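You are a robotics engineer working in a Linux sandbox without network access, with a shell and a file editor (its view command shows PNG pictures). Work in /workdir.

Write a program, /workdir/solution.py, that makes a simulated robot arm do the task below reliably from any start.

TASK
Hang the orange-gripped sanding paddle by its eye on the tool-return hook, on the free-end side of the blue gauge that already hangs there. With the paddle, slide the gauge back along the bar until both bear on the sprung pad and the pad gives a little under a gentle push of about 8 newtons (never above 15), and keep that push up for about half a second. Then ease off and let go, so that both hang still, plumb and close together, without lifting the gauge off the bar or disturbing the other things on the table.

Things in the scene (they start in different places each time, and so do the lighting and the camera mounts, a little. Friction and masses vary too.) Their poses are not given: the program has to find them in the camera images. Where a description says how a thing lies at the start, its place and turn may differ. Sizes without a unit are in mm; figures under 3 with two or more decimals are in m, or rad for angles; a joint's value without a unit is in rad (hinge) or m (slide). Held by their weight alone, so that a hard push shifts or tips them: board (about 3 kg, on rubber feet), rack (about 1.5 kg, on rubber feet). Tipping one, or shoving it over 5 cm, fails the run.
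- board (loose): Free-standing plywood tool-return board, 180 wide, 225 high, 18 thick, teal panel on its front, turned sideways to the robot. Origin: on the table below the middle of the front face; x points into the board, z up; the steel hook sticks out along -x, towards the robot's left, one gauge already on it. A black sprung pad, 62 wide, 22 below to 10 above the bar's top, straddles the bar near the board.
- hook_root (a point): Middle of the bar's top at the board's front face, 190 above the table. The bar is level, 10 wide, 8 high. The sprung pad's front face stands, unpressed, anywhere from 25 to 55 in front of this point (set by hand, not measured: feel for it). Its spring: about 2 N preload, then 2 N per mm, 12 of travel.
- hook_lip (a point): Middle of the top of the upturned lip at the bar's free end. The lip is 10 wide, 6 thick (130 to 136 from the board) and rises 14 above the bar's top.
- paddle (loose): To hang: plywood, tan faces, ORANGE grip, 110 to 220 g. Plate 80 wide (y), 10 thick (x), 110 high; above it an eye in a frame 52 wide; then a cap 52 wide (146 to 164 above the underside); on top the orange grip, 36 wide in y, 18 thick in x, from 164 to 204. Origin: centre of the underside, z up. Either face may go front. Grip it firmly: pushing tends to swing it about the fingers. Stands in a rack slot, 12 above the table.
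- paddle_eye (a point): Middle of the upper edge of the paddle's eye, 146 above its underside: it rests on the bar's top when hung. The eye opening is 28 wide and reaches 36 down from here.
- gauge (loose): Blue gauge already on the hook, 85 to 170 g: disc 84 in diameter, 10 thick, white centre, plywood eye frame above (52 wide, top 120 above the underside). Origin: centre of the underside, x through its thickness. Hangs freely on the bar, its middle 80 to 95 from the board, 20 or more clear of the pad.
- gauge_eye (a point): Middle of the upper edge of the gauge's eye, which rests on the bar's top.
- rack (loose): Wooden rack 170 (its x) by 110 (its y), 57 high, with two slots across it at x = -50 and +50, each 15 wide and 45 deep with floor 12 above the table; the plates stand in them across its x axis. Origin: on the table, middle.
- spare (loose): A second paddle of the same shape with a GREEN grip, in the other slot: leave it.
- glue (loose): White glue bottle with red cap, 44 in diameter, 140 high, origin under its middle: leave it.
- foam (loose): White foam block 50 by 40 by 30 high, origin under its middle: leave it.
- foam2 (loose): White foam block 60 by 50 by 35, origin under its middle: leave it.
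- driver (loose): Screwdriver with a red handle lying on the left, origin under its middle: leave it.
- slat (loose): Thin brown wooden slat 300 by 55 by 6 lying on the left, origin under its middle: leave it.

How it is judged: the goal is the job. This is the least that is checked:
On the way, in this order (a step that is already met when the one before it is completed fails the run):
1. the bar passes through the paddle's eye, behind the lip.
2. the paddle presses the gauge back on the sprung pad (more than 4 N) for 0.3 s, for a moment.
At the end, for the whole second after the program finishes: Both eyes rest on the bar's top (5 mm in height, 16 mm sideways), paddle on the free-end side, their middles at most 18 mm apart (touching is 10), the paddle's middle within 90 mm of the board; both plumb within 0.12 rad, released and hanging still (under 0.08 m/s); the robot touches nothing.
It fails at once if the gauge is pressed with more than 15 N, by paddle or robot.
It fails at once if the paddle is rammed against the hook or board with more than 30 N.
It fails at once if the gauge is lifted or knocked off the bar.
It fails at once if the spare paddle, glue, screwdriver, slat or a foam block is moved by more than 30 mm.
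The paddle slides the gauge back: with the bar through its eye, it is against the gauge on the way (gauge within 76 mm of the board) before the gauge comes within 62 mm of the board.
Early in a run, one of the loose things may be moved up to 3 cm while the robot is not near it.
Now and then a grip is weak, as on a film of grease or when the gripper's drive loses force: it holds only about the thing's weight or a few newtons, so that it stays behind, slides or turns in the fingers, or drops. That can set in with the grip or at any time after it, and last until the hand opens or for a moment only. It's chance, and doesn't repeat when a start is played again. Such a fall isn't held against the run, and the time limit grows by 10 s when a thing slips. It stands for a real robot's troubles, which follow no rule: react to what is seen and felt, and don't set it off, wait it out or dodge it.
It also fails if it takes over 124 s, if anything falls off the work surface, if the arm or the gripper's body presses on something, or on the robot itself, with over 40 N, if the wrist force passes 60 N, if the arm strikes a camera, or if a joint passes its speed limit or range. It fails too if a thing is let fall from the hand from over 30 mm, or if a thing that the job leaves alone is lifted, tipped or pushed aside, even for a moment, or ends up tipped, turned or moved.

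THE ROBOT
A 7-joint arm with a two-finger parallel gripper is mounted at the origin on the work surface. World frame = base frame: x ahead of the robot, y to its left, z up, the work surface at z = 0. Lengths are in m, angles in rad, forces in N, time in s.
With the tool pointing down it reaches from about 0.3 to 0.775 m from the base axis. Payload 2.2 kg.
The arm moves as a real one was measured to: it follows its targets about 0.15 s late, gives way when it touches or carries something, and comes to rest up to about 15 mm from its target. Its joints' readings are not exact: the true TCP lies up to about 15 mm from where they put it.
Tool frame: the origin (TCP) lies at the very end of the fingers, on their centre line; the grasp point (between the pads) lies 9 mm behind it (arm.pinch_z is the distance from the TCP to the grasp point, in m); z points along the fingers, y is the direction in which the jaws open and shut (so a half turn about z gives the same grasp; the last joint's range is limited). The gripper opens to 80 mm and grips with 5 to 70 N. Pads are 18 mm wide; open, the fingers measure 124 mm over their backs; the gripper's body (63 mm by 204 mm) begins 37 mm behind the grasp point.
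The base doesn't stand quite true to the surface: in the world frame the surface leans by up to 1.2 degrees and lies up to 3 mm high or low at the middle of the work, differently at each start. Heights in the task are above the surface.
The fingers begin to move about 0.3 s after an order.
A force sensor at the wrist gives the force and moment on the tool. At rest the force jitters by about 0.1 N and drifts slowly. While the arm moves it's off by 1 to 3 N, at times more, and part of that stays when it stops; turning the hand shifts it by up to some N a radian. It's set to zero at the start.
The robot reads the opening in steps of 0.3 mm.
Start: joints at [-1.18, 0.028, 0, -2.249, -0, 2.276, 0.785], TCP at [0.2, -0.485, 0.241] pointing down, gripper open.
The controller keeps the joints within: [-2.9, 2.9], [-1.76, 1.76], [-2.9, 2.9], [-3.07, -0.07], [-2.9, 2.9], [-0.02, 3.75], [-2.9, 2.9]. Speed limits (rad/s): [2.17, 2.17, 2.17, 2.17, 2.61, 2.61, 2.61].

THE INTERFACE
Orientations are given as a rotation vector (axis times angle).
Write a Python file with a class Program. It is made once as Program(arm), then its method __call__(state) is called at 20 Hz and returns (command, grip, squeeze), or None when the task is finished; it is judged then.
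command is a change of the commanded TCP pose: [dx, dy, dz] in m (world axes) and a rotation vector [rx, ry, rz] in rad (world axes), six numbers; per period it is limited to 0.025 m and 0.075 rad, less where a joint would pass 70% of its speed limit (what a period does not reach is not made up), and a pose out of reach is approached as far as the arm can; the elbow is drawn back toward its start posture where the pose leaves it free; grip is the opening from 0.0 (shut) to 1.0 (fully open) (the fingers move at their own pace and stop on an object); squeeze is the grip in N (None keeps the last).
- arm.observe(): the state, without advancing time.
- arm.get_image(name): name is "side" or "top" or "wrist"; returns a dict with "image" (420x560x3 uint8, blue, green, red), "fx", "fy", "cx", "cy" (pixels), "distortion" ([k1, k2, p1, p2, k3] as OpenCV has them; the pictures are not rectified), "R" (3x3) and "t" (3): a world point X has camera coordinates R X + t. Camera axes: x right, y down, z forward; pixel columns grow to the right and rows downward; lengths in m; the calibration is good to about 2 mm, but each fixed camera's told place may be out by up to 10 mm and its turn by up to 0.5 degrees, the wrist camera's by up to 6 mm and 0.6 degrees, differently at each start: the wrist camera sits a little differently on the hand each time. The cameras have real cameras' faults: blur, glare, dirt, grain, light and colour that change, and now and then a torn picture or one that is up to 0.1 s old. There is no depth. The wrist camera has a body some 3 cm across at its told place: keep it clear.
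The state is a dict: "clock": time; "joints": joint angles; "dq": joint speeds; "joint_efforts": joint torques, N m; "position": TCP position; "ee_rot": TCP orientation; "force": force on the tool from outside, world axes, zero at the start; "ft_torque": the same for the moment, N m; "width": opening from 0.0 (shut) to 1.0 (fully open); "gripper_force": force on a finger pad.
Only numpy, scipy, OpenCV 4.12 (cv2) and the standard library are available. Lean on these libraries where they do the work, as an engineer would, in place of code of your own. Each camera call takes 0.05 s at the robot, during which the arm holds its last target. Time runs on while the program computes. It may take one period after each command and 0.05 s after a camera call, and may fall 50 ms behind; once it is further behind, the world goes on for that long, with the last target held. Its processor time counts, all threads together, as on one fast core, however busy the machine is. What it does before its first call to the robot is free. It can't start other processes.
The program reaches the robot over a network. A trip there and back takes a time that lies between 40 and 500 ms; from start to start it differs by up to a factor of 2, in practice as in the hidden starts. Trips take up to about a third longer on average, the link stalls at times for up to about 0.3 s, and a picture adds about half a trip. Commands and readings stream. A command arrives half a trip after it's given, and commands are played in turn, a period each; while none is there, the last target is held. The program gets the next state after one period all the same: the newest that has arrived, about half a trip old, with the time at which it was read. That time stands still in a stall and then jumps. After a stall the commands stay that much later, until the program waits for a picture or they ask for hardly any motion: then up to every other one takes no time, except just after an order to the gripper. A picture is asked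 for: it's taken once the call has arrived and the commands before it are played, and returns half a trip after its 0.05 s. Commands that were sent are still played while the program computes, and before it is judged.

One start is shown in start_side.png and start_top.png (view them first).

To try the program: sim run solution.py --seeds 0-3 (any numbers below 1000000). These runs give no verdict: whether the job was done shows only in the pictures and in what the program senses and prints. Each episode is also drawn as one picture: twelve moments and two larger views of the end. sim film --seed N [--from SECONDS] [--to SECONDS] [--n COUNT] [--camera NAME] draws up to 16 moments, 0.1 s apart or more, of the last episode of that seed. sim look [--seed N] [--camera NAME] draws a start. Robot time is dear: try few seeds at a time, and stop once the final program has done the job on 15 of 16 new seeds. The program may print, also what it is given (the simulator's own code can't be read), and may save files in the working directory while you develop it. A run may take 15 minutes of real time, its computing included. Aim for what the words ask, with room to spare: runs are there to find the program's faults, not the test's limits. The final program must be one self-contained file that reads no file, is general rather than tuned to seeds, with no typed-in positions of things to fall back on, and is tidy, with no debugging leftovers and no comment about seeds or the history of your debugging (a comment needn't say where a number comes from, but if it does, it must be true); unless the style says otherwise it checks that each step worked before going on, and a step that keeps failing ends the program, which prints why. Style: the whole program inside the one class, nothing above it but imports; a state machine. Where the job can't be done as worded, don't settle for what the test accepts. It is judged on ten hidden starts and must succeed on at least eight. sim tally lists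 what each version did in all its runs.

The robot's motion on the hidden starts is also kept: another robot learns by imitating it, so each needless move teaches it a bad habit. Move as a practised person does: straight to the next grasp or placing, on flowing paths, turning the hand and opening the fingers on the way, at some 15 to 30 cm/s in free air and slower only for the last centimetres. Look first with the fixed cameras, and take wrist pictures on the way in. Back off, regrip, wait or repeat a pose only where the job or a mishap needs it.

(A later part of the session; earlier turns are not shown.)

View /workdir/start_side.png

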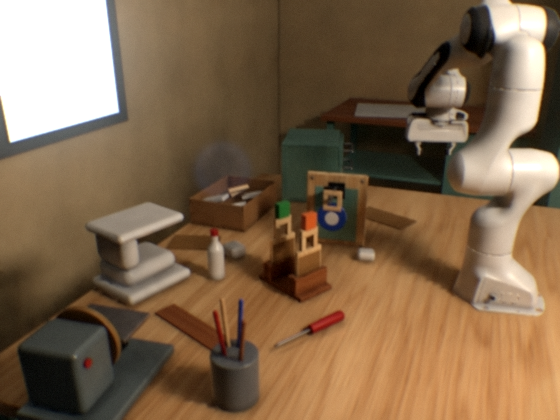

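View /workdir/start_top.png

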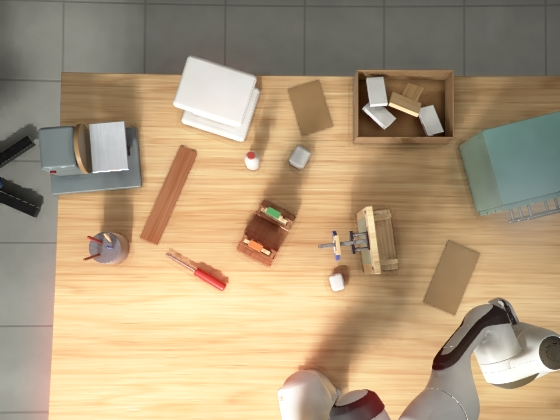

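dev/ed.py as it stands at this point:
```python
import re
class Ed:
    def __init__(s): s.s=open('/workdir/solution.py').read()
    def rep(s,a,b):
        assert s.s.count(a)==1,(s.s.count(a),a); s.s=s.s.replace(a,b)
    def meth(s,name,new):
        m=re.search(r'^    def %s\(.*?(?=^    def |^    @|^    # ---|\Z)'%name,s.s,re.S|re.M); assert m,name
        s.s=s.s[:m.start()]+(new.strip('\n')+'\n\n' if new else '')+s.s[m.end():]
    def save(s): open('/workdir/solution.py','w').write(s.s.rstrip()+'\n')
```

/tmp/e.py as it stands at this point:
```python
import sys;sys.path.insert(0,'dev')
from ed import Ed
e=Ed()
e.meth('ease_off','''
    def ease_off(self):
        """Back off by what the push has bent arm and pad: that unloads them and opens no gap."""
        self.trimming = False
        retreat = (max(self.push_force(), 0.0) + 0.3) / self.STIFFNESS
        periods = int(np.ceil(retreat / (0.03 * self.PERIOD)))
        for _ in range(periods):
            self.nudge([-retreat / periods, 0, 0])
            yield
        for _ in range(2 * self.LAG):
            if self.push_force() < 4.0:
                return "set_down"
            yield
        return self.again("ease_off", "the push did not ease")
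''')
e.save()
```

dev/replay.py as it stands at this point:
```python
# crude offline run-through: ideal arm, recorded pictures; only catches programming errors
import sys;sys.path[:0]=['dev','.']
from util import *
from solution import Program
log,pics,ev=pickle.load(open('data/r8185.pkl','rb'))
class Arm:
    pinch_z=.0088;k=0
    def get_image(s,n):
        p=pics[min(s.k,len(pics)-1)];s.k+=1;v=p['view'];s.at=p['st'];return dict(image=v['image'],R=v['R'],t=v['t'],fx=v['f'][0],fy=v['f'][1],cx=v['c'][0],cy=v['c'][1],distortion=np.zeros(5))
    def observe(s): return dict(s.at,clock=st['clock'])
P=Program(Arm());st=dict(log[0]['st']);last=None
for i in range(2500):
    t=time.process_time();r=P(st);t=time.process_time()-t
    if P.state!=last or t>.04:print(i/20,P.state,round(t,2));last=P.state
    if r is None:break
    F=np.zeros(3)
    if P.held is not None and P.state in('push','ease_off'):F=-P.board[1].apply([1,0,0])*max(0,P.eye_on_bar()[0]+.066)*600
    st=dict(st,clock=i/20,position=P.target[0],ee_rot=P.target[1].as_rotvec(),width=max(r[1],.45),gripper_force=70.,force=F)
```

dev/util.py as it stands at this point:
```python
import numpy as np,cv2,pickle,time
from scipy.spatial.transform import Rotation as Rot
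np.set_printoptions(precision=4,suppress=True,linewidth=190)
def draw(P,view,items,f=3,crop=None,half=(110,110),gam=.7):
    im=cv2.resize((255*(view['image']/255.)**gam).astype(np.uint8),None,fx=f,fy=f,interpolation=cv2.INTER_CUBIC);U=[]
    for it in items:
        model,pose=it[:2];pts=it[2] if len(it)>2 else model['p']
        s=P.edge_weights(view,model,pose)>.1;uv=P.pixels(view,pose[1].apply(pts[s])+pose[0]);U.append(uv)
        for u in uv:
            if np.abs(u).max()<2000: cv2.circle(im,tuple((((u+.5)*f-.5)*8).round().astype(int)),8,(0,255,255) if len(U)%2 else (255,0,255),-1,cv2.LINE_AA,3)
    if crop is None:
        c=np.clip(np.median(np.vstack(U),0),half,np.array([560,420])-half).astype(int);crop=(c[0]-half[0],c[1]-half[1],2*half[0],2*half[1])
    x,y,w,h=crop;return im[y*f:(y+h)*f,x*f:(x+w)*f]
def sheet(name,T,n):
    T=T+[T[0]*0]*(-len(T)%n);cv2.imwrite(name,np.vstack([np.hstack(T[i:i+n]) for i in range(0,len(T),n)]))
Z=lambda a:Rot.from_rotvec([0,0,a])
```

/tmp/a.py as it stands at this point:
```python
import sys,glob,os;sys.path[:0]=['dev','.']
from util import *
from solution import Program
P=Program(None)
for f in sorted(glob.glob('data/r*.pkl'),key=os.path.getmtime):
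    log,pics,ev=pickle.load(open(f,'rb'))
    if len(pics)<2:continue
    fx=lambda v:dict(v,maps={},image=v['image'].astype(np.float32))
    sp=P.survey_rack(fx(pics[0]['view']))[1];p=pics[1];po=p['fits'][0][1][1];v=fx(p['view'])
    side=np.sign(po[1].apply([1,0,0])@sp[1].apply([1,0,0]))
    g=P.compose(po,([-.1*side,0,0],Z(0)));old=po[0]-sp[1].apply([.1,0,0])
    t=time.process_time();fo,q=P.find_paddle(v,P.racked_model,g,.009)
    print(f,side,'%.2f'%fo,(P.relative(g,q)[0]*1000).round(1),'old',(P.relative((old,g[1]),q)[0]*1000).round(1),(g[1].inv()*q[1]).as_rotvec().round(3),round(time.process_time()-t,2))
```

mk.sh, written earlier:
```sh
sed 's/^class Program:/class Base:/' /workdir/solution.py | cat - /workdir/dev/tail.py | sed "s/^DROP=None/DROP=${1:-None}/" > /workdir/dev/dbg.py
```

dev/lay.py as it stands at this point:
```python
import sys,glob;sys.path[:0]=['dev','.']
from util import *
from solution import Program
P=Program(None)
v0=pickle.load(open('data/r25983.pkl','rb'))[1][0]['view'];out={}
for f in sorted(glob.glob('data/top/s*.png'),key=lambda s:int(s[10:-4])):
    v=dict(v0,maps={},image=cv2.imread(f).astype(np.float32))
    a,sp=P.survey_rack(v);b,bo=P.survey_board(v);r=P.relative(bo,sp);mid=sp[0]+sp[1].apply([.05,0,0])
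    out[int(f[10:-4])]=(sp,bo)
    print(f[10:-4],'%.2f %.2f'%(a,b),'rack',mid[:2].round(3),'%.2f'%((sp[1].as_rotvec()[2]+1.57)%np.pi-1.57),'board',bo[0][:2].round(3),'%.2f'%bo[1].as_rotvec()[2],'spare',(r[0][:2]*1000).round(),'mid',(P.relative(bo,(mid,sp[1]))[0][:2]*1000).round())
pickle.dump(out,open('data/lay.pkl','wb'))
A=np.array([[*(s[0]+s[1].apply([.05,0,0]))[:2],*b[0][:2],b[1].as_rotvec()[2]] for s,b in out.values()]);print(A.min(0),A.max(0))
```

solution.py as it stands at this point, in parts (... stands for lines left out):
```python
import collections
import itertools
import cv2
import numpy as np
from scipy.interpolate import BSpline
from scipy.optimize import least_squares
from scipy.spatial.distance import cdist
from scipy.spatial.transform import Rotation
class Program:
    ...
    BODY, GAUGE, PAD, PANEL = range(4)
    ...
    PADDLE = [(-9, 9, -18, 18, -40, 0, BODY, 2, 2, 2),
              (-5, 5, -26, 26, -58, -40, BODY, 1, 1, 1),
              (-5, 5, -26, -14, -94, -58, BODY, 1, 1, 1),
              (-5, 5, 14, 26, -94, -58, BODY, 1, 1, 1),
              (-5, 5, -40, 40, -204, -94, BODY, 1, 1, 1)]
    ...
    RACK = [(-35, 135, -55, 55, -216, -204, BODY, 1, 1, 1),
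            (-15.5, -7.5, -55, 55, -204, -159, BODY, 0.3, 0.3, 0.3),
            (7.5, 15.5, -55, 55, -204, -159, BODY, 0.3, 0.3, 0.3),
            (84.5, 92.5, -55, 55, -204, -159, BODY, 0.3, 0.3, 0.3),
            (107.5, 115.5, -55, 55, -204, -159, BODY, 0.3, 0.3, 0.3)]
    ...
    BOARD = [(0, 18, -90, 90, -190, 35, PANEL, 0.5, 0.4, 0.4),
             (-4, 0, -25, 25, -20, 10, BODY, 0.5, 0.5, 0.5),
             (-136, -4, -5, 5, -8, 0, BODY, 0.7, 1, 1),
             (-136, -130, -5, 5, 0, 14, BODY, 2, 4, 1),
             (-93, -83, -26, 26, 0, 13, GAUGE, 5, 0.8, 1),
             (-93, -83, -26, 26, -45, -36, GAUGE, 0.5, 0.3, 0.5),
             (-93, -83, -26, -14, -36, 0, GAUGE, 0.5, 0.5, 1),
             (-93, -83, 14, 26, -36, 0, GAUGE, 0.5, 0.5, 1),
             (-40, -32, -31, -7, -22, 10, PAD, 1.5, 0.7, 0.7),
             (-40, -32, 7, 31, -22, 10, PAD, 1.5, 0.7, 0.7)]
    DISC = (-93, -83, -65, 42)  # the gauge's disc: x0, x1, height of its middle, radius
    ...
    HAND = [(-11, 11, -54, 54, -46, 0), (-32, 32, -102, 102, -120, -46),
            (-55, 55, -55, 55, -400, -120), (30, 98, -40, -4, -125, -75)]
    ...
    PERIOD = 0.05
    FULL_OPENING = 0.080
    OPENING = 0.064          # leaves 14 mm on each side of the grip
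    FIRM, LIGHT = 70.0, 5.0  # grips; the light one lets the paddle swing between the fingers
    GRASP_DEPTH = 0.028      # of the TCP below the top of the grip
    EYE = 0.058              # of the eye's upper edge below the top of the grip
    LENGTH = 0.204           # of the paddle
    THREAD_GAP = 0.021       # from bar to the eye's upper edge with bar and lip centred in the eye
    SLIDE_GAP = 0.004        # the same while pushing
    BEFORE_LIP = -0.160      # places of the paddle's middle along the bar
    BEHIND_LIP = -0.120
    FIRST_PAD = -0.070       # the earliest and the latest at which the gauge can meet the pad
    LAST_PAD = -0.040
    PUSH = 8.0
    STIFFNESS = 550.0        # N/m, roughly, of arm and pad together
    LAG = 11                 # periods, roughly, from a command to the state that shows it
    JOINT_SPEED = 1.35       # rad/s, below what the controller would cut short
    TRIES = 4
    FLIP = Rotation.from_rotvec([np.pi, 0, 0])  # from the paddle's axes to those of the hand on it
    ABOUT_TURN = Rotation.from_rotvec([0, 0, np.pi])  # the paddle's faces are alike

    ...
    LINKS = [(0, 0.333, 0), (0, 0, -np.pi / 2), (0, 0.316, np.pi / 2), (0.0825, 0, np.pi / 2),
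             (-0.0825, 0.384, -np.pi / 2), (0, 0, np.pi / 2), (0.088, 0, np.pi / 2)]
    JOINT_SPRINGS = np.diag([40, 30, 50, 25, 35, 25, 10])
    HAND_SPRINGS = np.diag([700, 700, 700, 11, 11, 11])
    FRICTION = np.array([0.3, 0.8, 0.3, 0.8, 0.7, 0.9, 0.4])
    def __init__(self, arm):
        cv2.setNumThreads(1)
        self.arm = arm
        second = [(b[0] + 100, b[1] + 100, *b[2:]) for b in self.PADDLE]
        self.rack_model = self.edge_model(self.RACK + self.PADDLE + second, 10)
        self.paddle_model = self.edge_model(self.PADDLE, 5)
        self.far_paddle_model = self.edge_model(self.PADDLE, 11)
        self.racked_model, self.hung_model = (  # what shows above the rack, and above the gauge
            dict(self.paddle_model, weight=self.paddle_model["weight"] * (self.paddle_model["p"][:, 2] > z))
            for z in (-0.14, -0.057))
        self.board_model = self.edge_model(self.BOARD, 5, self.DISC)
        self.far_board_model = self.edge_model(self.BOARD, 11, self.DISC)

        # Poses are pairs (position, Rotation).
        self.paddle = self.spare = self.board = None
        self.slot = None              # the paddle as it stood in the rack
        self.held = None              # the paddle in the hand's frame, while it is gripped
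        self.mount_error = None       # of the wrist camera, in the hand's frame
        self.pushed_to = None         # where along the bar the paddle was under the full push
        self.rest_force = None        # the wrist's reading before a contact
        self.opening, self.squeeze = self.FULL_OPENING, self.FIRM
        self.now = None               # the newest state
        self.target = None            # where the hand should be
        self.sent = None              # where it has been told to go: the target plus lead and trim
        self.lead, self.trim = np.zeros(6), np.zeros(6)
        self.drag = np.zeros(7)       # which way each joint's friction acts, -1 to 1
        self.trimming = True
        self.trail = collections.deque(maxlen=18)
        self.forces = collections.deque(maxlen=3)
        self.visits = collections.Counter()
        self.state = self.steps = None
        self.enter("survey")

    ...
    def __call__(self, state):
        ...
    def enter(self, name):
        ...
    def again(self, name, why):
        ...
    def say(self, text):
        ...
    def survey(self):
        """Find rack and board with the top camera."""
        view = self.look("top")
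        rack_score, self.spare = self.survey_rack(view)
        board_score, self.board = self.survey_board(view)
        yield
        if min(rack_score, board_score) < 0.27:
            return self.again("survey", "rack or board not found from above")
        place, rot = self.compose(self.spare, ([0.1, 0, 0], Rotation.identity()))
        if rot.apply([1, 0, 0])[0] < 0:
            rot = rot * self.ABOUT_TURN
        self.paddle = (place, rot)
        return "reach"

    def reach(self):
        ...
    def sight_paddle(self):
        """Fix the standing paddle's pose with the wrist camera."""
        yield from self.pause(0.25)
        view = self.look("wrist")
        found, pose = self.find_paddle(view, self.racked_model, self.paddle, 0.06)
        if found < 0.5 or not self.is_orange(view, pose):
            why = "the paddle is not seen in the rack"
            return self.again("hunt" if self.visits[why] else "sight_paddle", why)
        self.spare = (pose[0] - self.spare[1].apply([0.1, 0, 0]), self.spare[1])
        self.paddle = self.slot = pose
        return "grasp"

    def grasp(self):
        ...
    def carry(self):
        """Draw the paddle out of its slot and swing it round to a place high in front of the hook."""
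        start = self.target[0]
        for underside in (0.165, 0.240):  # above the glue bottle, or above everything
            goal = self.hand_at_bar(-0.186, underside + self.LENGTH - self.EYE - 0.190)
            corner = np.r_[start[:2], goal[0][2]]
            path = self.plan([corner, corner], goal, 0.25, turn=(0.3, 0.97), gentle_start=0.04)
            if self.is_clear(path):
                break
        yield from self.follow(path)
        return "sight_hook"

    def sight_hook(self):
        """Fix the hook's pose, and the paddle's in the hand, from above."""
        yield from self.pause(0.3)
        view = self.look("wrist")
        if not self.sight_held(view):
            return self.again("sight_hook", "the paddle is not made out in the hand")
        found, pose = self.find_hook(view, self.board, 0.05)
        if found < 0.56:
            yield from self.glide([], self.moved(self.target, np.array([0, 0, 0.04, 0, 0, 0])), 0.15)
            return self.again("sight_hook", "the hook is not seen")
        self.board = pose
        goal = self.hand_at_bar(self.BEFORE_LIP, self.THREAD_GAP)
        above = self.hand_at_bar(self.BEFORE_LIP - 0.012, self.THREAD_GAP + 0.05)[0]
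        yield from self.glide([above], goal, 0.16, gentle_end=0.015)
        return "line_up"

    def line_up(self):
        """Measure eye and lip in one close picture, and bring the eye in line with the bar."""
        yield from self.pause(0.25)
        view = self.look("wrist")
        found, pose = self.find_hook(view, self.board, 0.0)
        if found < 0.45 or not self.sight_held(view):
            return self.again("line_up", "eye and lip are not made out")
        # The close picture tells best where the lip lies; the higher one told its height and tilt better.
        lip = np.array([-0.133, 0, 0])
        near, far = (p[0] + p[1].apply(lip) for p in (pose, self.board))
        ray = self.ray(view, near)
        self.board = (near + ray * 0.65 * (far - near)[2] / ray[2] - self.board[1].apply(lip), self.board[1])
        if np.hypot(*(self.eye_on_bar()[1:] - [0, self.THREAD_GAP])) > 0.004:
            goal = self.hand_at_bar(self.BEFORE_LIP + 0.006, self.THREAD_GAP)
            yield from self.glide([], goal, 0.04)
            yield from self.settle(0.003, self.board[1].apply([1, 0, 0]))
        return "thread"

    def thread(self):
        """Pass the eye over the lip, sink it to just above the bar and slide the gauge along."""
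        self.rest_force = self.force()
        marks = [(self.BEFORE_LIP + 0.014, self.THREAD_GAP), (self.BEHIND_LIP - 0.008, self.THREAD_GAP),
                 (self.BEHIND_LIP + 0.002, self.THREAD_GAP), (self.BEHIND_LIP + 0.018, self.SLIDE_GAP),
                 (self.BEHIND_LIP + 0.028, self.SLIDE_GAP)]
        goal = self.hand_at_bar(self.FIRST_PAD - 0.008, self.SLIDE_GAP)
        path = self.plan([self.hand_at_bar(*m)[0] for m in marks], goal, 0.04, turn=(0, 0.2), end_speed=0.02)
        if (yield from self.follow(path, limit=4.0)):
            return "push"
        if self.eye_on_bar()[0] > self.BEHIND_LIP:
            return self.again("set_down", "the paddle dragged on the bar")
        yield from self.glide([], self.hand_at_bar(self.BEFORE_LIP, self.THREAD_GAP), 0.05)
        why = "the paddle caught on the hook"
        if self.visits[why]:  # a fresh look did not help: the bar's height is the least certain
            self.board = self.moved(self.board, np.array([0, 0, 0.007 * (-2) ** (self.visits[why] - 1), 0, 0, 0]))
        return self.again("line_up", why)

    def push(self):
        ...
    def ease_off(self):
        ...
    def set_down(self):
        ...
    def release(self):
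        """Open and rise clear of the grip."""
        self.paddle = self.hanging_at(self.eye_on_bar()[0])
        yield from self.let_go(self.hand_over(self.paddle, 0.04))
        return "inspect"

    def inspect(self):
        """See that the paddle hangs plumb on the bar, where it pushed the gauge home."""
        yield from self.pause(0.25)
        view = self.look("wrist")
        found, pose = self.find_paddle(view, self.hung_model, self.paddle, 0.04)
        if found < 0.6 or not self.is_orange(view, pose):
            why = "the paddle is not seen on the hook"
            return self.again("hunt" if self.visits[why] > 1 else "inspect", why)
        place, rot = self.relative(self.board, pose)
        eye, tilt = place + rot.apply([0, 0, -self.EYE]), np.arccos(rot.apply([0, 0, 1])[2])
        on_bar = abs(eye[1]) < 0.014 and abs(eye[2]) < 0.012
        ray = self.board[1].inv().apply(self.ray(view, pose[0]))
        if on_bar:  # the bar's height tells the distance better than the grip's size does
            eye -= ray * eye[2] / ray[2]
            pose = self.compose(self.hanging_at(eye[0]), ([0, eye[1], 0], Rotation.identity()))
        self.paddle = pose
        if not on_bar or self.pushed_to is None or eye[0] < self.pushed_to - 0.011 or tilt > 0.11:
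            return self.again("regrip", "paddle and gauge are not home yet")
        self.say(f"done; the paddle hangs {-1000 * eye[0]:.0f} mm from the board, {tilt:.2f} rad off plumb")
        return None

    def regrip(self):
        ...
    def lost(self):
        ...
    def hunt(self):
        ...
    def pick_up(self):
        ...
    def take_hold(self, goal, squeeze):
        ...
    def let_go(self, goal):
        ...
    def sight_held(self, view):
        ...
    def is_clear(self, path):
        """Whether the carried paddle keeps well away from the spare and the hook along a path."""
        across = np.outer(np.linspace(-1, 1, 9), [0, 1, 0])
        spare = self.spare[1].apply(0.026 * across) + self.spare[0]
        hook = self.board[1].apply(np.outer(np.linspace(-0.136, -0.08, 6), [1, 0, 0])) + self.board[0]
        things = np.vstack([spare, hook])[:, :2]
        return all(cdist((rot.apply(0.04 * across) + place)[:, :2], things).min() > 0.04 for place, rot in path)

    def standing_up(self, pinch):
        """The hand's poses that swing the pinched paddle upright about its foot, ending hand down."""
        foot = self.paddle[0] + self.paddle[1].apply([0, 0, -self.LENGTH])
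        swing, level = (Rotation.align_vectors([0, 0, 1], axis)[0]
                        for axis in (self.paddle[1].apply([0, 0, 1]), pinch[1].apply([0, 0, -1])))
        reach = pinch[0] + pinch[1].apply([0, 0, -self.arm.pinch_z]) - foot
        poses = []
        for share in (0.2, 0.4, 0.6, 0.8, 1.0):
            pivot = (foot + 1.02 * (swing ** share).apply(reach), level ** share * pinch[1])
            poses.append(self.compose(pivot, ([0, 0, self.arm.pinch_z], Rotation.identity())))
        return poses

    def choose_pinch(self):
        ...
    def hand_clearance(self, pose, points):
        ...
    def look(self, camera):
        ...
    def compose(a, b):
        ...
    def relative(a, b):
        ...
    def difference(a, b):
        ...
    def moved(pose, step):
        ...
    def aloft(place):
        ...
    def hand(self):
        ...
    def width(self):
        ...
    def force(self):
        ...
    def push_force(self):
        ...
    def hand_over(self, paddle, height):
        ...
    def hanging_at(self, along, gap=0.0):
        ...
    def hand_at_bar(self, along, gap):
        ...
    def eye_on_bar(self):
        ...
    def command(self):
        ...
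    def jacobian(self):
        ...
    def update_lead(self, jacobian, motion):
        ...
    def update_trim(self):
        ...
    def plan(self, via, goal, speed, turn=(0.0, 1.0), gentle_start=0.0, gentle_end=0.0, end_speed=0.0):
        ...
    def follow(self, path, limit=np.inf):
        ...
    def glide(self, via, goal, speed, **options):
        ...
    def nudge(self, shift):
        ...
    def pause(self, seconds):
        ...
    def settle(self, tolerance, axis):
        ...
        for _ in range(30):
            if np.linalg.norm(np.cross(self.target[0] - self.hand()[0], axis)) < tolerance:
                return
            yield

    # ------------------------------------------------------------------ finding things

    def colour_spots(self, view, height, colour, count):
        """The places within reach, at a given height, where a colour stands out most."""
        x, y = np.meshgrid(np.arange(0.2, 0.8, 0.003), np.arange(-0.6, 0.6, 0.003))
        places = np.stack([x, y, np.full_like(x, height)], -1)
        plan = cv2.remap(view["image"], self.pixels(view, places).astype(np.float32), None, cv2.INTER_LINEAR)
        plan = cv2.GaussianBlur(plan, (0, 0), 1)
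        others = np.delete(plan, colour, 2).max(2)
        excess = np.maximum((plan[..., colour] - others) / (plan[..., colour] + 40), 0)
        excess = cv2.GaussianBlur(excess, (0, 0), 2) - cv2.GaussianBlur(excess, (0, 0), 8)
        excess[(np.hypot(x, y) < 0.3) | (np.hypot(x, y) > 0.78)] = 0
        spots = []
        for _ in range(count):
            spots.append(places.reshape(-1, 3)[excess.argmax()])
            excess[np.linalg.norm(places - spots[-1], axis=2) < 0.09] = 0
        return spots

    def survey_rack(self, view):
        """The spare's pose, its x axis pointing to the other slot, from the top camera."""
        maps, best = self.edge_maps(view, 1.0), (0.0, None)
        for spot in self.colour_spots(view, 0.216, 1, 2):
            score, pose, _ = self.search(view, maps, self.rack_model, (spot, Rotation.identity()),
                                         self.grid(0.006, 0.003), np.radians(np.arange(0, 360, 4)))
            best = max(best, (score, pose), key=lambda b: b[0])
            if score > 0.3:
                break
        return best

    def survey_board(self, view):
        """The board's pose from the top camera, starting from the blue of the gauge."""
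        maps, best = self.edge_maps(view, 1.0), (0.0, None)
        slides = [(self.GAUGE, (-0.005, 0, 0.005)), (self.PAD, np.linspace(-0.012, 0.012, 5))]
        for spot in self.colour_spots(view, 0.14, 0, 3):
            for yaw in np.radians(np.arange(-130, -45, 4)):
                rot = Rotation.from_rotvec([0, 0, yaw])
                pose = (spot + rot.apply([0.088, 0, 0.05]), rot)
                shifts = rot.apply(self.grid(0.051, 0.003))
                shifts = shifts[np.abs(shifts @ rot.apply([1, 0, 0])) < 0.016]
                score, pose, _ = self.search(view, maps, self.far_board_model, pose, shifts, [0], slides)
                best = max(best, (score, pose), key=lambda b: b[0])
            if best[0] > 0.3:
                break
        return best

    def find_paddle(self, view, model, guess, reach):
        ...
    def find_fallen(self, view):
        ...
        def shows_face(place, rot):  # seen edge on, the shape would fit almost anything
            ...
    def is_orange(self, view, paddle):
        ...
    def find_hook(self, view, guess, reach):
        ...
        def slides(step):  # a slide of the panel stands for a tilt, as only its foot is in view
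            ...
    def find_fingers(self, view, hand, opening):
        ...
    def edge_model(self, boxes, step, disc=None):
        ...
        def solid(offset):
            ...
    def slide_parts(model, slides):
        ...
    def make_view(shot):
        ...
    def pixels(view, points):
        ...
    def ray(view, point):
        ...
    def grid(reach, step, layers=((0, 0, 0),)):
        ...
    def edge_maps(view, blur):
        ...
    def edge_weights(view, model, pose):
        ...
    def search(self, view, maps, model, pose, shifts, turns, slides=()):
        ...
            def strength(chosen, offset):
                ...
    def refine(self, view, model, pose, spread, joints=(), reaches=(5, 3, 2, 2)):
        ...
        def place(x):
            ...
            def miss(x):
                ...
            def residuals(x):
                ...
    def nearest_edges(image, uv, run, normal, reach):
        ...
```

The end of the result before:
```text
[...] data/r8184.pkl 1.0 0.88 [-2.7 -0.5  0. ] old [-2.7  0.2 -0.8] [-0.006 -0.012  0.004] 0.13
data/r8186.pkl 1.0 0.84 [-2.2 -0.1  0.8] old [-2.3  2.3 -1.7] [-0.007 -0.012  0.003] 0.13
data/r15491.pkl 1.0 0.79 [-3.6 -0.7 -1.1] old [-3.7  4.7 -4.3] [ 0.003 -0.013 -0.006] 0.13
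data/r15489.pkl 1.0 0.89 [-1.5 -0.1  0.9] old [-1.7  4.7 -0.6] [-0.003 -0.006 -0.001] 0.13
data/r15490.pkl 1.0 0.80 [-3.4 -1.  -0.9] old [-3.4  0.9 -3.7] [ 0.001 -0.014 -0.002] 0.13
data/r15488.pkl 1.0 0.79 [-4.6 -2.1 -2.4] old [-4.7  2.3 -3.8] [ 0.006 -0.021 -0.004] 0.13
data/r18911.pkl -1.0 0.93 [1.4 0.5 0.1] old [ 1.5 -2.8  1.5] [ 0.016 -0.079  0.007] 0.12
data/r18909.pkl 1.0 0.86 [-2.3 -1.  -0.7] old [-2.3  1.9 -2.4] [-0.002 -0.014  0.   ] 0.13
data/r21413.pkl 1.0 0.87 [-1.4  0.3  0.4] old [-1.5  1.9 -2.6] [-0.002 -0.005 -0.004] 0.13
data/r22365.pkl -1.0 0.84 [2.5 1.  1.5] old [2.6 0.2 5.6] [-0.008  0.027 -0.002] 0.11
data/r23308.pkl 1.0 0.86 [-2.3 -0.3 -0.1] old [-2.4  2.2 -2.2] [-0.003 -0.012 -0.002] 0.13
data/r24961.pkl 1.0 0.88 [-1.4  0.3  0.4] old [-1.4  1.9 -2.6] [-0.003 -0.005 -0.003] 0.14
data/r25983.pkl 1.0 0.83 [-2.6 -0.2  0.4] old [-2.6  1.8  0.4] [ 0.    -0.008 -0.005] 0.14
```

```bash
cd /workdir && cat > /tmp/e.py <<'E'
import sys;sys.path.insert(0,'dev')
from ed import Ed
e=Ed()
# survey
e.rep("if min(rack_score, board_score) < 0.27:","if min(rack_score, board_score) < 0.32:")
e.rep("excess[np.linalg.norm(places - spots[-1], axis=2) < 0.09] = 0","excess[np.linalg.norm(places - spots[-1], axis=2) < 0.035] = 0")
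e.meth('colour_spots',e.s[e.s.index('    def colour_spots'):e.s.index('    def survey_rack')]
 .replace('''        spots = []
        for _ in range(count):
            spots.append(places.reshape(-1, 3)[excess.argmax()])
            excess[np.linalg.norm(places - spots[-1], axis=2) < 0.035] = 0
        return spots
''','''        for _ in range(count):
            spot = places.reshape(-1, 3)[excess.argmax()]
            yield spot
            excess[np.linalg.norm(places - spot, axis=2) < 0.035] = -1
''').replace("> 0.78)] = 0","> 0.78)] = -1").replace("where a colour stands out most.","where a colour stands out, the likeliest first."))
e.rep("self.colour_spots(view, 0.216, 1, 2)","self.colour_spots(view, 0.216, 1, 5)")
e.rep("self.colour_spots(view, 0.14, 0, 3)","self.colour_spots(view, 0.14, 0, 12)")
e.rep("            if score > 0.3:\n","            if score > 0.38:\n")
e.rep("            if best[0] > 0.3:\n","            if best[0] > 0.38:\n")
# spare
e.rep('''        self.spare = (pose[0] - self.spare[1].apply([0.1, 0, 0]), self.spare[1])
''','''        rot = pose[1] if (pose[1].inv() * self.spare[1]).magnitude() < np.pi / 2 else pose[1] * self.ABOUT_TURN
        self.spare = (pose[0] - rot.apply([0.1, 0, 0]), rot)
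''')
# way down
e.rep('''        self.board = pose
        goal = self.hand_at_bar(self.BEFORE_LIP, self.THREAD_GAP)
        above = self.hand_at_bar(self.BEFORE_LIP - 0.012, self.THREAD_GAP + 0.05)[0]
        yield from self.glide([above], goal, 0.16, gentle_end=0.015)
        return "line_up"
''','''        self.board = pose
        return "come_down"

    def come_down(self):
        """Lower the eye to the lip's level. If the spare stands close, slip down slanting between the two."""
        rooms = [self.room_from_spare(slant) for slant in self.SLANTS]
        self.slant = self.SLANTS[np.argmax(np.minimum(rooms, 0.02))]
        goal = self.hand_before_lip()
        if rooms[0] > 0.045:
            above = self.hand_at_bar(self.BEFORE_LIP - 0.012, self.THREAD_GAP + 0.05)[0]
            path = self.plan([above], goal, 0.16, gentle_end=0.015)
        else:
            up = self.board[1].apply([-np.tan(self.slant), 0, 1])
            yield from self.glide([], (goal[0] + up * (self.target[0] - goal[0])[2], goal[1]), 0.1)
            yield from self.pause(0.3)
            path = self.plan([], goal, 0.07)
        self.rest_force = self.force()
        if (yield from self.follow(path + [goal] * 5, limit=8.0)):
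            return "line_up"
        return "back_up"

    def back_up(self):
        """Rise the way the paddle came down, for a fresh look."""
        yield from self.glide([], self.compose(self.target, ([0, 0, -0.1], Rotation.identity())), 0.12)
        return self.again("sight_hook", "the paddle came down on something")
''')
e.rep('''        yield from self.pause(0.25)
        view = self.look("wrist")
        found, pose = self.find_hook(view, self.board, 0.0)
''','''        view = self.look("wrist")
        if self.now["force"][2] - self.rest_force[2] > 6.0:
            return "back_up"
        found, pose = self.find_hook(view, self.board, 0.0)
''')
e.rep('''            return self.again("line_up", "eye and lip are not made out")''','''            yield from self.pause(0.25)
            return self.again("line_up", "eye and lip are not made out")''')
e.rep('''            goal = self.hand_at_bar(self.BEFORE_LIP + 0.006, self.THREAD_GAP)
''','''            goal = self.hand_at_bar(self.BEFORE_LIP + 0.006, self.THREAD_GAP, self.slant)
''')
e.rep('''        path = self.plan([self.hand_at_bar(*m)[0] for m in marks], goal, 0.04, turn=(0, 0.2), end_speed=0.02)
''','''        path = self.plan([self.hand_at_bar(*m)[0] for m in marks], goal, 0.04,
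                         turn=(0, 0.2 + 0.7 * self.slant), end_speed=0.02)
''')
e.rep('''        yield from self.glide([], self.hand_at_bar(self.BEFORE_LIP, self.THREAD_GAP), 0.05)
''','''        yield from self.glide([], self.hand_before_lip(), 0.05)
        yield from self.pause(0.25)
''')
e.rep('''    def standing_up(self''','''    def room_from_spare(self, slant):
        """The least distance from the spare to the paddle coming down in its own plane in front of the lip."""
        place, rot = self.compose(self.hand_before_lip(slant), self.held)
        spare = rot.inv().apply(self.spare[1].apply(self.paddle_model["p"]) + self.spare[0] - place)
        swept = np.clip(spare, [-0.005, -0.04, -self.LENGTH], [0.005, 0.04, np.inf])
        return np.linalg.norm(spare - swept, axis=1).min()

    def standing_up(self''')
e.meth('hanging_at','''
    def hanging_at(self, along, gap=0.0, slant=0.0):
        """The paddle's pose with its eye's upper edge above a place on the bar's line.

        It is plumb, or slants with its foot toward the board.
        """
        eye = self.compose(self.board, ([along, 0, gap], Rotation.from_rotvec([0, -slant, 0])))
        return self.compose(eye, ([0, 0, self.EYE], Rotation.identity()))
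''')
e.meth('hand_at_bar','''
    def hand_at_bar(self, along, gap, slant=0.0):
        """The hand's pose that holds the paddle there."""
        grip = self.relative(self.held, (np.zeros(3), Rotation.identity()))
        return self.compose(self.hanging_at(along, gap, slant), grip)

    def hand_before_lip(self, slant):
        return self.hand_at_bar(self.BEFORE_LIP + 0.01 * slant, self.THREAD_GAP, slant)
''')
e.s=e.s.replace("self.hand_before_lip()","self.hand_before_lip(self.slant)")
e.rep('''    PUSH = 8.0
''','''    SLANTS = (0.0, 0.13, 0.26)  # rad, at which the paddle may come down in front of the lip
    PUSH = 8.0
''')
e.rep('''        self.pushed_to = None  ''','''        self.slant = 0.0              # of the paddle in front of the lip
        self.pushed_to = None  ''')
e.save()
E
python3 /tmp/e.py
python3 - <<'E'
s=open('/workdir/dev/lay.py').read()
s=s.replace("v=dict(v0,maps={},image=cv2.imread(f).astype(np.float32))","v=P.make_view(dict(g['top'],image=cv2.imread(f)));t=time.process_time()").replace("out={}","out={};g=pickle.load(open('data/g0_870.pkl','rb'))")
s=s.replace("    print(f[10:-4],","    P.board,P.spare,P.held=bo,sp,(np.array([0,0,-.028]),P.FLIP);rooms=np.array([P.room_from_spare(x) for x in P.SLANTS])\n    if min(a,b)<.42 or rooms[0]<.07 or time.process_time()-t>.4: print(f[10:-4],round(time.process_time()-t,2),rooms,")
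open('/workdir/dev/lay.py','w').write(s)
E
OMP_NUM_THREADS=1 python3 dev/lay.py;  OMP_NUM_THREADS=1 python3 dev/replay.py | head -14
```

```text
3 0.62 [0.1453 0.1542 0.1618] 0.53 0.49 rack [0.592 0.175] -0.21 board [ 0.584 -0.173] -1.22 spare [-298.  169.] mid [-325.  127.]
4 0.48 [0.4422 0.4515 0.4491] 0.57 0.51 rack [0.46  0.342] 0.00 board [ 0.572 -0.289] -1.50 spare [-641. -117.] mid [-638.  -68.]
7 0.49 [0.2117 0.222  0.2265] 0.55 0.49 rack [0.549 0.281] 0.14 board [ 0.565 -0.129] -1.29 spare [-392.  148.] mid [-399.   98.]
8 0.48 [0.1116 0.1238 0.1225] 0.54 0.50 rack [0.499 0.169] -0.35 board [ 0.527 -0.118] -1.15 spare [-309.   55.] mid [-274.   91.]
9 0.37 [0.3153 0.3256 0.3189] 0.44 0.40 rack [0.521 0.181] -0.56 board [ 0.593 -0.297] -1.08 spare [-498.  136.] mid [-455.  161.]
10 0.49 [0.2769 0.2875 0.2888] 0.56 0.48 rack [0.535 0.312] -0.07 board [ 0.599 -0.157] -1.50 spare [-479.  -81.] mid [-472.  -31.]
11 0.5 [0.1523 0.163  0.1704] 0.50 0.45 rack [0.579 0.092] -0.35 board [ 0.527 -0.271] -1.50 spare [-339.  123.] mid [-359.   77.]
16 0.36 [0.0442 0.0543 0.0641] 0.47 0.44 rack [0.485 0.086] -0.28 board [ 0.505 -0.174] -1.29 spare [-229.   95.] mid [-256.   52.]
17 0.5 [0.2924 0.303  0.3009] 0.59 0.48 rack [0.452 0.226] -0.28 board [ 0.545 -0.236] -1.36 spare [-495.  -39.] mid [-471.    5.]
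18 0.49 [0.136  0.1478 0.1536] 0.49 0.47 rack [0.571 0.165] 0.00 board [ 0.587 -0.172] -1.50 spare [-341.  -42.] mid [-338.    8.]
19 0.48 [0.052  0.0645 0.0725] 0.57 0.56 rack [0.429 0.187] -0.14 board [ 0.446 -0.079] -1.50 spare [-257.   51.] mid [-267.    2.]
20 0.48 [0.1467 0.1586 0.1561] 0.53 0.45 rack [0.471 0.154] -0.42 board [ 0.496 -0.166] -1.22 spare [-344.   50.] mid [-309.   86.]
22 0.49 [0.1187 0.1286 0.137 ] 0.47 0.52 rack [0.513 0.169] -0.14 board [ 0.534 -0.158] -1.22 spare [-291.  137.] mid [-315.   93.]
23 0.57 [0.1686 0.1801 0.1782] 0.54 0.54 rack [0.496 0.133] -0.49 board [ 0.536 -0.205] -1.50 spare [-366.  -58.] mid [-340.  -16.]
24 0.52 [0.1429 0.1547 0.1603] 0.63 0.53 rack [0.481 0.201] 0.00 board [ 0.459 -0.151] -1.29 spare [-346.   70.] mid [-332.  118.]
25 0.55 [0.25   0.2603 0.2649] 0.50 0.44 rack [0.432 0.274] -0.14 board [ 0.468 -0.192] -1.29 spare [-438.  140.] mid [-458.   94.]
26 0.41 [0.1799 0.1911 0.1964] 0.52 0.51 rack [0.547 0.163] 0.14 board [ 0.574 -0.226] -1.15 spare [-380.   85.] mid [-367.  133.]
28 0.4 [0.2832 0.2939 0.2952] 0.55 0.53 rack [0.563 0.314] 0.28 board [ 0.584 -0.185] -1.50 spare [-488.  -36.] mid [-499.   13.]
29 0.57 [0.4143 0.4235 0.423 ] 0.60 0.47 rack [0.4   0.287] 0.35 board [ 0.543 -0.324] -1.08 spare [-614.  111.] mid [-607.  161.]
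30 0.4 [0.2857 0.296  0.2963] 0.49 0.51 rack [0.442 0.32 ] 0.49 board [ 0.445 -0.195] -1.22 spare [-478.  124.] mid [-485.  173.]
31 0.57 [0.3394 0.3495 0.3504] 0.46 0.44 rack [0.466 0.356] 0.21 board [ 0.543 -0.183] -1.29 spare [-535.  124.] mid [-539.   74.]
104 0.54 [0.     0.0019 0.0106] 0.55 0.49 rack [0.528 0.111] -0.07 board [ 0.573 -0.088] -1.43 spare [-194.   33.] mid [-204.  -16.]
201 0.54 [0.2705 0.2813 0.2794] 0.54 0.49 rack [0.479 0.271] -0.28 board [ 0.522 -0.182] -1.22 spare [-470.   74.] mid [-441.  115.]
202 0.51 [0.2225 0.231  0.2376] 0.49 0.40 rack [0.555 0.159] -0.07 board [ 0.549 -0.259] -1.15 spare [-356.  220.] mid [-380.  176.]
204 1.42 [0.3279 0.3382 0.3364] 0.37 0.46 rack [0.5   0.247] -0.28 board [ 0.549 -0.262] -1.43 spare [-531.  -23.] mid [-511.   23.]
205 2.0 [0.642  0.6497 0.6423] 0.60 0.32 rack [0.508 0.231] -0.07 board [ 0.25  -0.588] -1.78 spare [-847.   32.] mid [-854.   82.]
206 0.5 [0.253  0.2639 0.2667] 0.53 0.44 rack [0.532 0.32 ] 0.35 board [ 0.576 -0.148] -1.29 spare [-458.   37.] mid [-462.   86.]
207 0.5 [0.3455 0.3518 0.3564] 0.46 0.49 rack [0.621 0.315] 0.00 board [ 0.473 -0.167] -1.22 spare [-385.  351.] mid [-402.  304.]
210 0.49 [0.2499 0.2606 0.2639] 0.49 0.52 rack [0.527 0.2  ] 0.28 board [ 0.572 -0.263] -1.22 spare [-454.   66.] mid [-450.  116.]
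211 0.48 [0.1417 0.1536 0.1538] 0.49 0.41 rack [0.5   0.136] -0.28 board [ 0.519 -0.189] -1.22 spare [-342.   53.] mid [-313.   93.]
212 0.54 [0.2945 0.3026 0.3081] 0.55 0.51 rack [0.522 0.273] -0.07 board [ 0.488 -0.211] -1.15 spare [-405.  272.] mid [-429.  228.]
214 0.52 [0.4555 0.463  0.4659] 0.50 0.47 rack [0.547 0.311] 0.21 board [ 0.515 -0.321] -1.08 spare [-529.  373.] mid [-543.  325.]
215 0.34 [0.0463 0.0583 0.0635] 0.56 0.49 rack [0.482 0.146] -0.56 board [ 0.554 -0.127] -1.08 spare [-232.   90.] mid [-275.   65.]
219 0.52 [0.1485 0.156  0.1629] 0.49 0.52 rack [0.54  0.163] -0.14 board [ 0.576 -0.181] -1.01 spare [-278.  191.] mid [-310.  152.]
221 0.52 [0.2405 0.2505 0.2561] 0.51 0.57 rack [0.507 0.294] 0.00 board [ 0.534 -0.152] -1.22 spare [-412.  174.] mid [-429.  127.]
222 0.47 [0.2947 0.3031 0.3086] 0.57 0.45 rack [0.459 0.264] 0.07 board [ 0.476 -0.223] -1.08 spare [-417.  260.] mid [-437.  214.]
223 0.39 [0.1556 0.1671 0.1694] 0.48 0.42 rack [0.493 0.087] -0.07 board [ 0.586 -0.244] -1.36 spare [-356.  -70.] mid [-342.  -22.]
224 0.53 [0.2081 0.2188 0.2194] 0.58 0.50 rack [0.412 0.155] -0.14 board [ 0.506 -0.226] -1.50 spare [-397. -116.] mid [-387.  -67.]
225 0.4 [0.2662 0.2766 0.2706] 0.54 0.54 rack [0.475 0.142] -0.49 board [ 0.578 -0.278] -1.43 spare [-459.  -84.] mid [-429.  -44.]
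227 0.32 [0.0578 0.0686 0.0774] 0.62 0.58 rack [0.48  0.189] 0.00 board [ 0.514 -0.075] -1.29 spare [-250.   88.] mid [-264.   40.]
229 0.28 [0.0588 0.0714 0.0772] 0.58 0.54 rack [0.45  0.204] -0.07 board [ 0.553 -0.057] -1.29 spare [-263.   20.] mid [-280.  -27.]
233 0.45 [0.1071 0.1192 0.125 ] 0.59 0.56 rack [0.439 0.249] 0.00 board [ 0.481 -0.053] -1.43 spare [-312.  -49.] mid [-305.    0.]
235 0.52 [0.2235 0.2342 0.2379] 0.54 0.47 rack [0.447 0.351] 0.07 board [ 0.428 -0.073] -1.43 spare [-413.  127.] mid [-417.   78.]
236 0.52 [0.123 0.132 0.14 ] 0.48 0.51 rack [0.522 0.119] -0.35 board [ 0.547 -0.219] -1.15 spare [-285.  150.] mid [-320.  115.]
237 0.53 [0.335  0.3435 0.3482] 0.46 0.49 rack [0.577 0.28 ] -0.21 board [ 0.579 -0.264] -1.15 spare [-469.  260.] mid [-498.  219.]
241 0.31 [0.1909 0.2024 0.2048] 0.44 0.42 rack [0.499 0.234] -0.07 board [ 0.522 -0.153] -1.29 spare [-395.   38.] mid [-378.   85.]
244 0.51 [0.0764 0.0772 0.0801] 0.45 0.47 rack [0.535 0.163] -0.21 board [ 0.531 -0.082] -1.15 spare [-193.  144.] mid [-222.  103.]
245 0.51 [0.2345 0.2457 0.2462] 0.43 0.52 rack [0.519 0.158] -0.21 board [ 0.55  -0.263] -1.36 spare [-438.   11.] mid [-418.   57.]
246 0.57 [0.3679 0.3768 0.3805] 0.46 0.40 rack [0.501 0.321] 0.07 board [ 0.524 -0.247] -1.15 spare [-511.  257.] mid [-528.  210.]
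247 0.55 [0.3653 0.3749 0.3754] 0.41 0.41 rack [0.47 0.28] 0.28 board [ 0.555 -0.28 ] -1.22 spare [-552.  161.] mid [-555.  111.]
248 0.37 [0.0252 0.025  0.0283] 0.56 0.47 rack [0.48  0.089] -0.49 board [ 0.503 -0.132] -1.15 spare [-173.  100.] mid [-212.   69.]
249 0.52 [0.127  0.1391 0.1423] 0.52 0.56 rack [0.486 0.137] -0.35 board [ 0.575 -0.208] -1.50 spare [-331.  -19.] mid [-351.  -65.]
251 0.5 [0.1658 0.1775 0.1798] 0.50 0.50 rack [0.453 0.185] -0.21 board [ 0.481 -0.166] -1.36 spare [-369.   -0.] mid [-349.   46.]
253 0.51 [0.1486 0.1571 0.1631] 0.54 0.42 rack [0.507 0.186] 0.07 board [ 0.483 -0.147] -1.29 spare [-303.  163.] mid [-313.  114.]
254 0.51 [0.1474 0.159  0.1648] 0.56 0.48 rack [0.476 0.209] 0.28 board [ 0.533 -0.146] -1.43 spare [-352.  -57.] mid [-359.   -7.]
255 0.41 [0.2827 0.2933 0.2952] 0.54 0.53 rack [0.535 0.201] -0.07 board [ 0.549 -0.284] -1.22 spare [-481.  107.] mid [-461.  152.]
256 0.4 [0.3857 0.3955 0.3945] 0.61 0.53 rack [0.58 0.36] -0.07 board [ 0.597 -0.228] -1.29 spare [-587.   99.] mid [-570.  146.]
257 0.57 [0.2113 0.2209 0.2276] 0.59 0.54 rack [0.492 0.251] 0.14 board [ 0.557 -0.156] -1.08 spare [-373.  181.] mid [-390.  134.]
258 0.36 [0.0522 0.0609 0.0676] 0.49 0.53 rack [0.513 0.123] -0.07 board [ 0.488 -0.122] -1.50 spare [-236.   92.] mid [-243.   42.]
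[ 0.4     0.0858  0.2504 -0.5881 -1.7802] [ 0.621   0.3605  0.6142 -0.053  -1.0123]
0.0 survey 0.35
0.05 reach 0.0
2.95 sight_paddle 0.0
3.2 grasp 0.25
4.25 carry 0.0
6.55 sight_hook 0.0
6.85 come_down 0.75
8.2 line_up 0.34
8.4 thread 0.0
10.5 push 0.0
13.0 s: pushed with 7.5 N.
13.05 ease_off 0.0
13.55 set_down 0.0
15.05 release 0.0
```

```bash
cd /workdir && cat > /tmp/a.py <<'E'
import sys,glob;sys.path[:0]=['dev','.']
from util import *
from solution import Program
P=self=Program(None)
g=pickle.load(open('data/g0_870.pkl','rb'));L=pickle.load(open('data/lay.pkl','rb'))
v=P.make_view(dict(g['top'],image=cv2.imread('data/top/s205.png')))
print(np.array(list(P.colour_spots(v,.14,0,12)))[:,:2])
eye=-v['R'].T@v['t'];ray=v['R'].T@np.r_[(np.array([361,189])-v['c'])/v['f'],1];p=eye+ray*(.19-eye[2])/ray[2];print(p)
print(v['image'][196:204,359:365].reshape(8,-1).round())
L[205]=(None,(p+Z(-1.45).apply([.088,0,0]),Z(-1.45)))
def spots(view,mode,n=14):
    x, y = np.meshgrid(np.arange(0.2, 0.8, 0.003), np.arange(-0.6, 0.6, 0.003));places = np.stack([x, y, np.full_like(x, .14)], -1)
    plan = cv2.remap(view["image"], self.pixels(view, places).astype(np.float32), None, cv2.INTER_LINEAR)
    plan = cv2.GaussianBlur(plan, (0, 0), 1);b,gr,r=cv2.split(plan);G=lambda a,s:cv2.GaussianBlur(a,(0,0),s)
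    if mode==0: e=np.maximum((b-np.maximum(gr,r))/(b+40),0);e=G(e,2)-G(e,8)
    if mode==1: e=(b-np.maximum(gr,r))/(b+40);e=G(e,1)-G(e,5)
    if mode==2: e=(b-gr)/(b+40);e=G(e,1)-G(e,4)
    if mode==3: e=np.maximum((b-np.maximum(gr,r))/(b+40)+.15,0);e=G(e,1)-G(e,5)
    if mode==4: e=(b-gr)/(b+gr+40);e=G(e,1);e=e-cv2.morphologyEx(e,cv2.MORPH_OPEN,np.ones((7,7)))
    if mode==5: e=(b-np.maximum(gr,r))/(plan.max(2)+40);e=G(e,.8);e=e-cv2.morphologyEx(e,cv2.MORPH_OPEN,np.ones((7,7)))
    if mode==6: e=np.maximum((b-gr)/(b+40)+.1,0);e=G(e,1)-G(e,5)
    e[(np.hypot(x, y) < 0.3) | (np.hypot(x, y) > 0.78)] = -1
    for _ in range(n):
        s=places.reshape(-1,3)[e.argmax()];yield s;e[np.linalg.norm(places-s,axis=2)<.035]=-1
R={m:[] for m in range(7)}
for s,(sp,bo) in L.items():
    v=P.make_view(dict(g['top'],image=cv2.imread(f'data/top/s{s}.png')))
    for m in R:
        k=99
        for i,p in enumerate(spots(v,m)):
            q=P.relative(bo,(p,bo[1]))[0]
            if abs(q[0]+.088)<.015 and abs(q[1])<.05:k=i;break
        R[m].append(k)
i=list(L).index(205)
for m in R:print(m,np.bincount(np.minimum(R[m],14)),R[m][i])
E
OMP_NUM_THREADS=1 python3 /tmp/a.py
```

```text
[[ 0.422  0.564]
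 [ 0.236 -0.477]
 [ 0.248 -0.513]
 [ 0.608 -0.171]
 [ 0.236 -0.546]
 [ 0.512 -0.588]
 [ 0.368 -0.6  ]
 [ 0.404 -0.6  ]
 [ 0.38  -0.567]
 [ 0.416 -0.567]
 [ 0.368 -0.534]
 [ 0.404 -0.534]]
[ 0.5827 -0.1109  0.19  ]
[[111. 131. 151. 107. 124. 146.  87. 101. 120. 116. 131. 151. 119. 143. 163. 101. 134. 157.]
 [108. 117. 135.  63.  66.  82.  44.  42.  55.  47.  48.  63.  70.  84. 102. 102. 129. 153.]
 [107. 110. 126.  72.  65.  77.  52.  39.  46.  52.  44.  53.  72.  79.  95. 106. 131. 153.]
 [108. 110. 124.  84.  76.  86.  61.  46.  52.  56.  45.  53.  68.  73.  88. 106. 128. 152.]
 [109. 112. 129.  90.  83.  93.  66.  53.  59.  61.  52.  59.  71.  78.  94. 108. 132. 156.]
 [105. 111. 130.  86.  81.  94.  66.  55.  64.  64.  58.  69.  75.  85. 104. 102. 128. 153.]
 [102. 113. 134.  86.  86. 101.  74.  71.  83.  73.  77.  91.  87. 105. 126.  98. 127. 153.]
 [102. 121. 143. 102. 112. 132. 111. 122. 141.  99. 114. 135.  95. 121. 145.  92. 124. 151.]]
0 [43 46  1  0  0  0  0  0  0  0  0  0  0  0  1] 99
1 [88  2  1] 1
2 [91] 0
3 [84  5  1  0  0  0  1] 6
4 [91] 0
5 [90  0  0  1] 3
6 [89  2] 1
```

```bash
cd /workdir && cat > /tmp/a.py <<'E'
import sys,glob;sys.path[:0]=['dev','.']
from util import *
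from solution import Program
P=self=Program(None)
g=pickle.load(open('data/g0_870.pkl','rb'));L=pickle.load(open('data/lay.pkl','rb'))
L[205]=(L[205][0],(np.array([.5827,-.1109,.19])+Z(-1.45).apply([.088,0,0]),Z(-1.45)))
def spots(view,h,c,a,b,n=14):
    x, y = np.meshgrid(np.arange(0.2, 0.8, 0.003), np.arange(-0.6, 0.6, 0.003));places = np.stack([x, y, np.full_like(x, h)], -1)
    plan = cv2.remap(view["image"], self.pixels(view, places).astype(np.float32), None, cv2.INTER_LINEAR)
    plan = cv2.GaussianBlur(plan, (0, 0), 1);G=lambda a,s:cv2.GaussianBlur(a,(0,0),s)
    e=(plan[...,c]-plan[...,c+1])/(plan[...,c]+40);e=G(e,a)-G(e,b)
    e[(np.hypot(x, y) < 0.3) | (np.hypot(x, y) > 0.78)] = -1
    for _ in range(n):
        s=places.reshape(-1,3)[e.argmax()];yield s;e[np.linalg.norm(places-s,axis=2)<.035]=-1
for a,b in((1,4),(1.5,5),(2,6),(2,8)):
  R=[];D=[];S=[]
  for s,(sp,bo) in L.items():
    v=P.make_view(dict(g['top'],image=cv2.imread(f'data/top/s{s}.png')))
    R.append(next((i for i,p in enumerate(spots(v,.14,0,a,b)) for q in [P.relative(bo,(p,bo[1]))[0]] if abs(q[0]+.088)<.015 and abs(q[1])<.05),14))
    k,d=next(((i,np.linalg.norm(p-sp[0])) for i,p in enumerate(spots(v,.216,1,a,b)) if np.linalg.norm(p-sp[0])<.02),(14,0));S.append(k);D.append(d)
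  print(a,b,np.bincount(R),np.bincount(S),np.percentile(D,[50,90,100]))
E
OMP_NUM_THREADS=1 python3 /tmp/a.py
```

```text
1 4 [91] [91] [0.009  0.0095 0.0124]
1.5 5 [91] [91] [0.0042 0.0067 0.0095]
2 6 [91] [91] [0.003  0.0042 0.0067]
2 8 [89  1  1] [91] [0.003  0.0042 0.0067]
```

```bash
cd /workdir && cat > /tmp/e.py <<'E'
import sys;sys.path.insert(0,'dev')
from ed import Ed
e=Ed()
e.meth('colour_spots','''
    def colour_spots(self, view, height, channel):
        """A few places within reach, at a given height, where one colour channel stands out over the next."""
        x, y = np.meshgrid(np.arange(0.2, 0.8, 0.003), np.arange(-0.6, 0.6, 0.003))
        places = np.stack([x, y, np.full_like(x, height)], -1)
        plan = cv2.remap(view["image"], self.pixels(view, places).astype(np.float32), None, cv2.INTER_LINEAR)
        plan = cv2.GaussianBlur(plan, (0, 0), 1)
        excess = (plan[..., channel] - plan[..., channel + 1]) / (plan[..., channel] + 40)
        excess = cv2.GaussianBlur(excess, (0, 0), 2) - cv2.GaussianBlur(excess, (0, 0), 6)
        excess[(np.hypot(x, y) < 0.3) | (np.hypot(x, y) > 0.78)] = -1
        for _ in range(5):
            spot = places.reshape(-1, 3)[excess.argmax()]
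            yield spot
            excess[np.linalg.norm(places - spot, axis=2) < 0.035] = -1
''')
e.rep("self.colour_spots(view, 0.216, 1, 5)","self.colour_spots(view, 0.216, 1)")
e.rep("self.colour_spots(view, 0.14, 0, 12)","self.colour_spots(view, 0.14, 0)")
e.rep("self.grid(0.006, 0.003), np.radians","self.grid(0.009, 0.003), np.radians")
e.rep("if score > 0.38:","if score > 0.36:")
e.rep("if best[0] > 0.38:","if best[0] > 0.36:")
e.save()
E
python3 /tmp/e.py; sed -i 's/ or time.process_time()-t>.4//' dev/lay.py; OMP_NUM_THREADS=1 python3 dev/lay.py;  OMP_NUM_THREADS=1 python3 dev/replay.py | head -3 && sh dev/mk.sh && sim run dev/dbg.py --seeds 104
```

```text
9 0.26 [0.3153 0.3256 0.3189] 0.44 0.40 rack [0.521 0.181] -0.56 board [ 0.593 -0.297] -1.08 spare [-498.  136.] mid [-455.  161.]
16 0.34 [0.0442 0.0543 0.0641] 0.47 0.44 rack [0.485 0.086] -0.28 board [ 0.505 -0.174] -1.29 spare [-229.   95.] mid [-256.   52.]
19 0.33 [0.0518 0.0643 0.0723] 0.57 0.57 rack [0.429 0.187] -0.14 board [ 0.446 -0.079] -1.50 spare [-256.   51.] mid [-267.    2.]
104 0.3 [0.     0.0019 0.0106] 0.55 0.49 rack [0.528 0.111] -0.07 board [ 0.573 -0.088] -1.43 spare [-194.   33.] mid [-204.  -16.]
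202 0.32 [0.2239 0.2324 0.2389] 0.49 0.40 rack [0.555 0.159] -0.07 board [ 0.548 -0.26 ] -1.15 spare [-356.  221.] mid [-380.  177.]
204 0.32 [0.3279 0.3382 0.3364] 0.37 0.46 rack [0.5   0.247] -0.28 board [ 0.549 -0.262] -1.43 spare [-531.  -23.] mid [-511.   23.]
211 0.31 [0.1417 0.1536 0.1538] 0.49 0.41 rack [0.5   0.136] -0.28 board [ 0.519 -0.189] -1.22 spare [-342.   53.] mid [-313.   93.]
215 0.29 [0.0473 0.0591 0.0648] 0.56 0.49 rack [0.482 0.146] -0.56 board [ 0.552 -0.128] -1.08 spare [-233.   91.] mid [-276.   66.]
223 0.3 [0.1556 0.1671 0.1694] 0.48 0.42 rack [0.493 0.087] -0.07 board [ 0.586 -0.244] -1.36 spare [-356.  -70.] mid [-342.  -22.]
227 0.28 [0.0546 0.0653 0.0742] 0.62 0.57 rack [0.48  0.189] 0.00 board [ 0.513 -0.072] -1.29 spare [-246.   88.] mid [-260.   40.]
229 0.28 [0.0588 0.0714 0.0772] 0.58 0.54 rack [0.45  0.204] -0.07 board [ 0.553 -0.057] -1.29 spare [-263.   20.] mid [-280.  -27.]
241 0.26 [0.1909 0.2024 0.2048] 0.44 0.42 rack [0.499 0.234] -0.07 board [ 0.522 -0.153] -1.29 spare [-395.   38.] mid [-378.   85.]
247 0.3 [0.3653 0.3749 0.3754] 0.41 0.41 rack [0.47 0.28] 0.28 board [ 0.555 -0.28 ] -1.22 spare [-552.  161.] mid [-555.  111.]
248 0.27 [0.0252 0.025  0.0283] 0.56 0.47 rack [0.48  0.089] -0.49 board [ 0.503 -0.132] -1.15 spare [-173.  100.] mid [-212.   69.]
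253 0.16 [0.1486 0.1571 0.1631] 0.54 0.42 rack [0.507 0.186] 0.07 board [ 0.483 -0.147] -1.29 spare [-303.  163.] mid [-313.  114.]
258 0.16 [0.0522 0.0609 0.0676] 0.49 0.53 rack [0.513 0.123] -0.07 board [ 0.488 -0.122] -1.50 spare [-236.   92.] mid [-243.   42.]
[ 0.4     0.0858  0.4283 -0.3225 -1.501 ] [ 0.621   0.3605  0.6142 -0.053  -1.0123]
0.0 survey 0.31
0.05 reach 0.0
2.95 sight_paddle 0.0
seed 104: ran (23.99 s, 0.73 s of it while the program computed)
  peaks (forces smoothed over 0.04 s; joint_speed as a share of its limit): {'wrist_N': 7.94, 'joint_speed': 0.49}
  printed:
    19.0 s: pushed with 7.9 N.
    22.5 s: done; the paddle hangs 60 mm from the board, 0.03 rad off plumb.
    r6595 survey@0.0 reach@0.5 sight_paddle@3.2 grasp@3.8 carry@5.7 sight_hook@8.0 come_down@8.7 line_up@12.6 thread@13.7 push@15.9 ease_off@19.0 set_down@19.6 release@20.4 inspect@21.8 None@22.5
    mount [-3.2 -2.6  0.1] fits p0.64 p1.00 h0.81 h0.67 p1.00 p0.81
seed 104 drawn, picture: /workdir/pics/film_35_104.png
1 run
```

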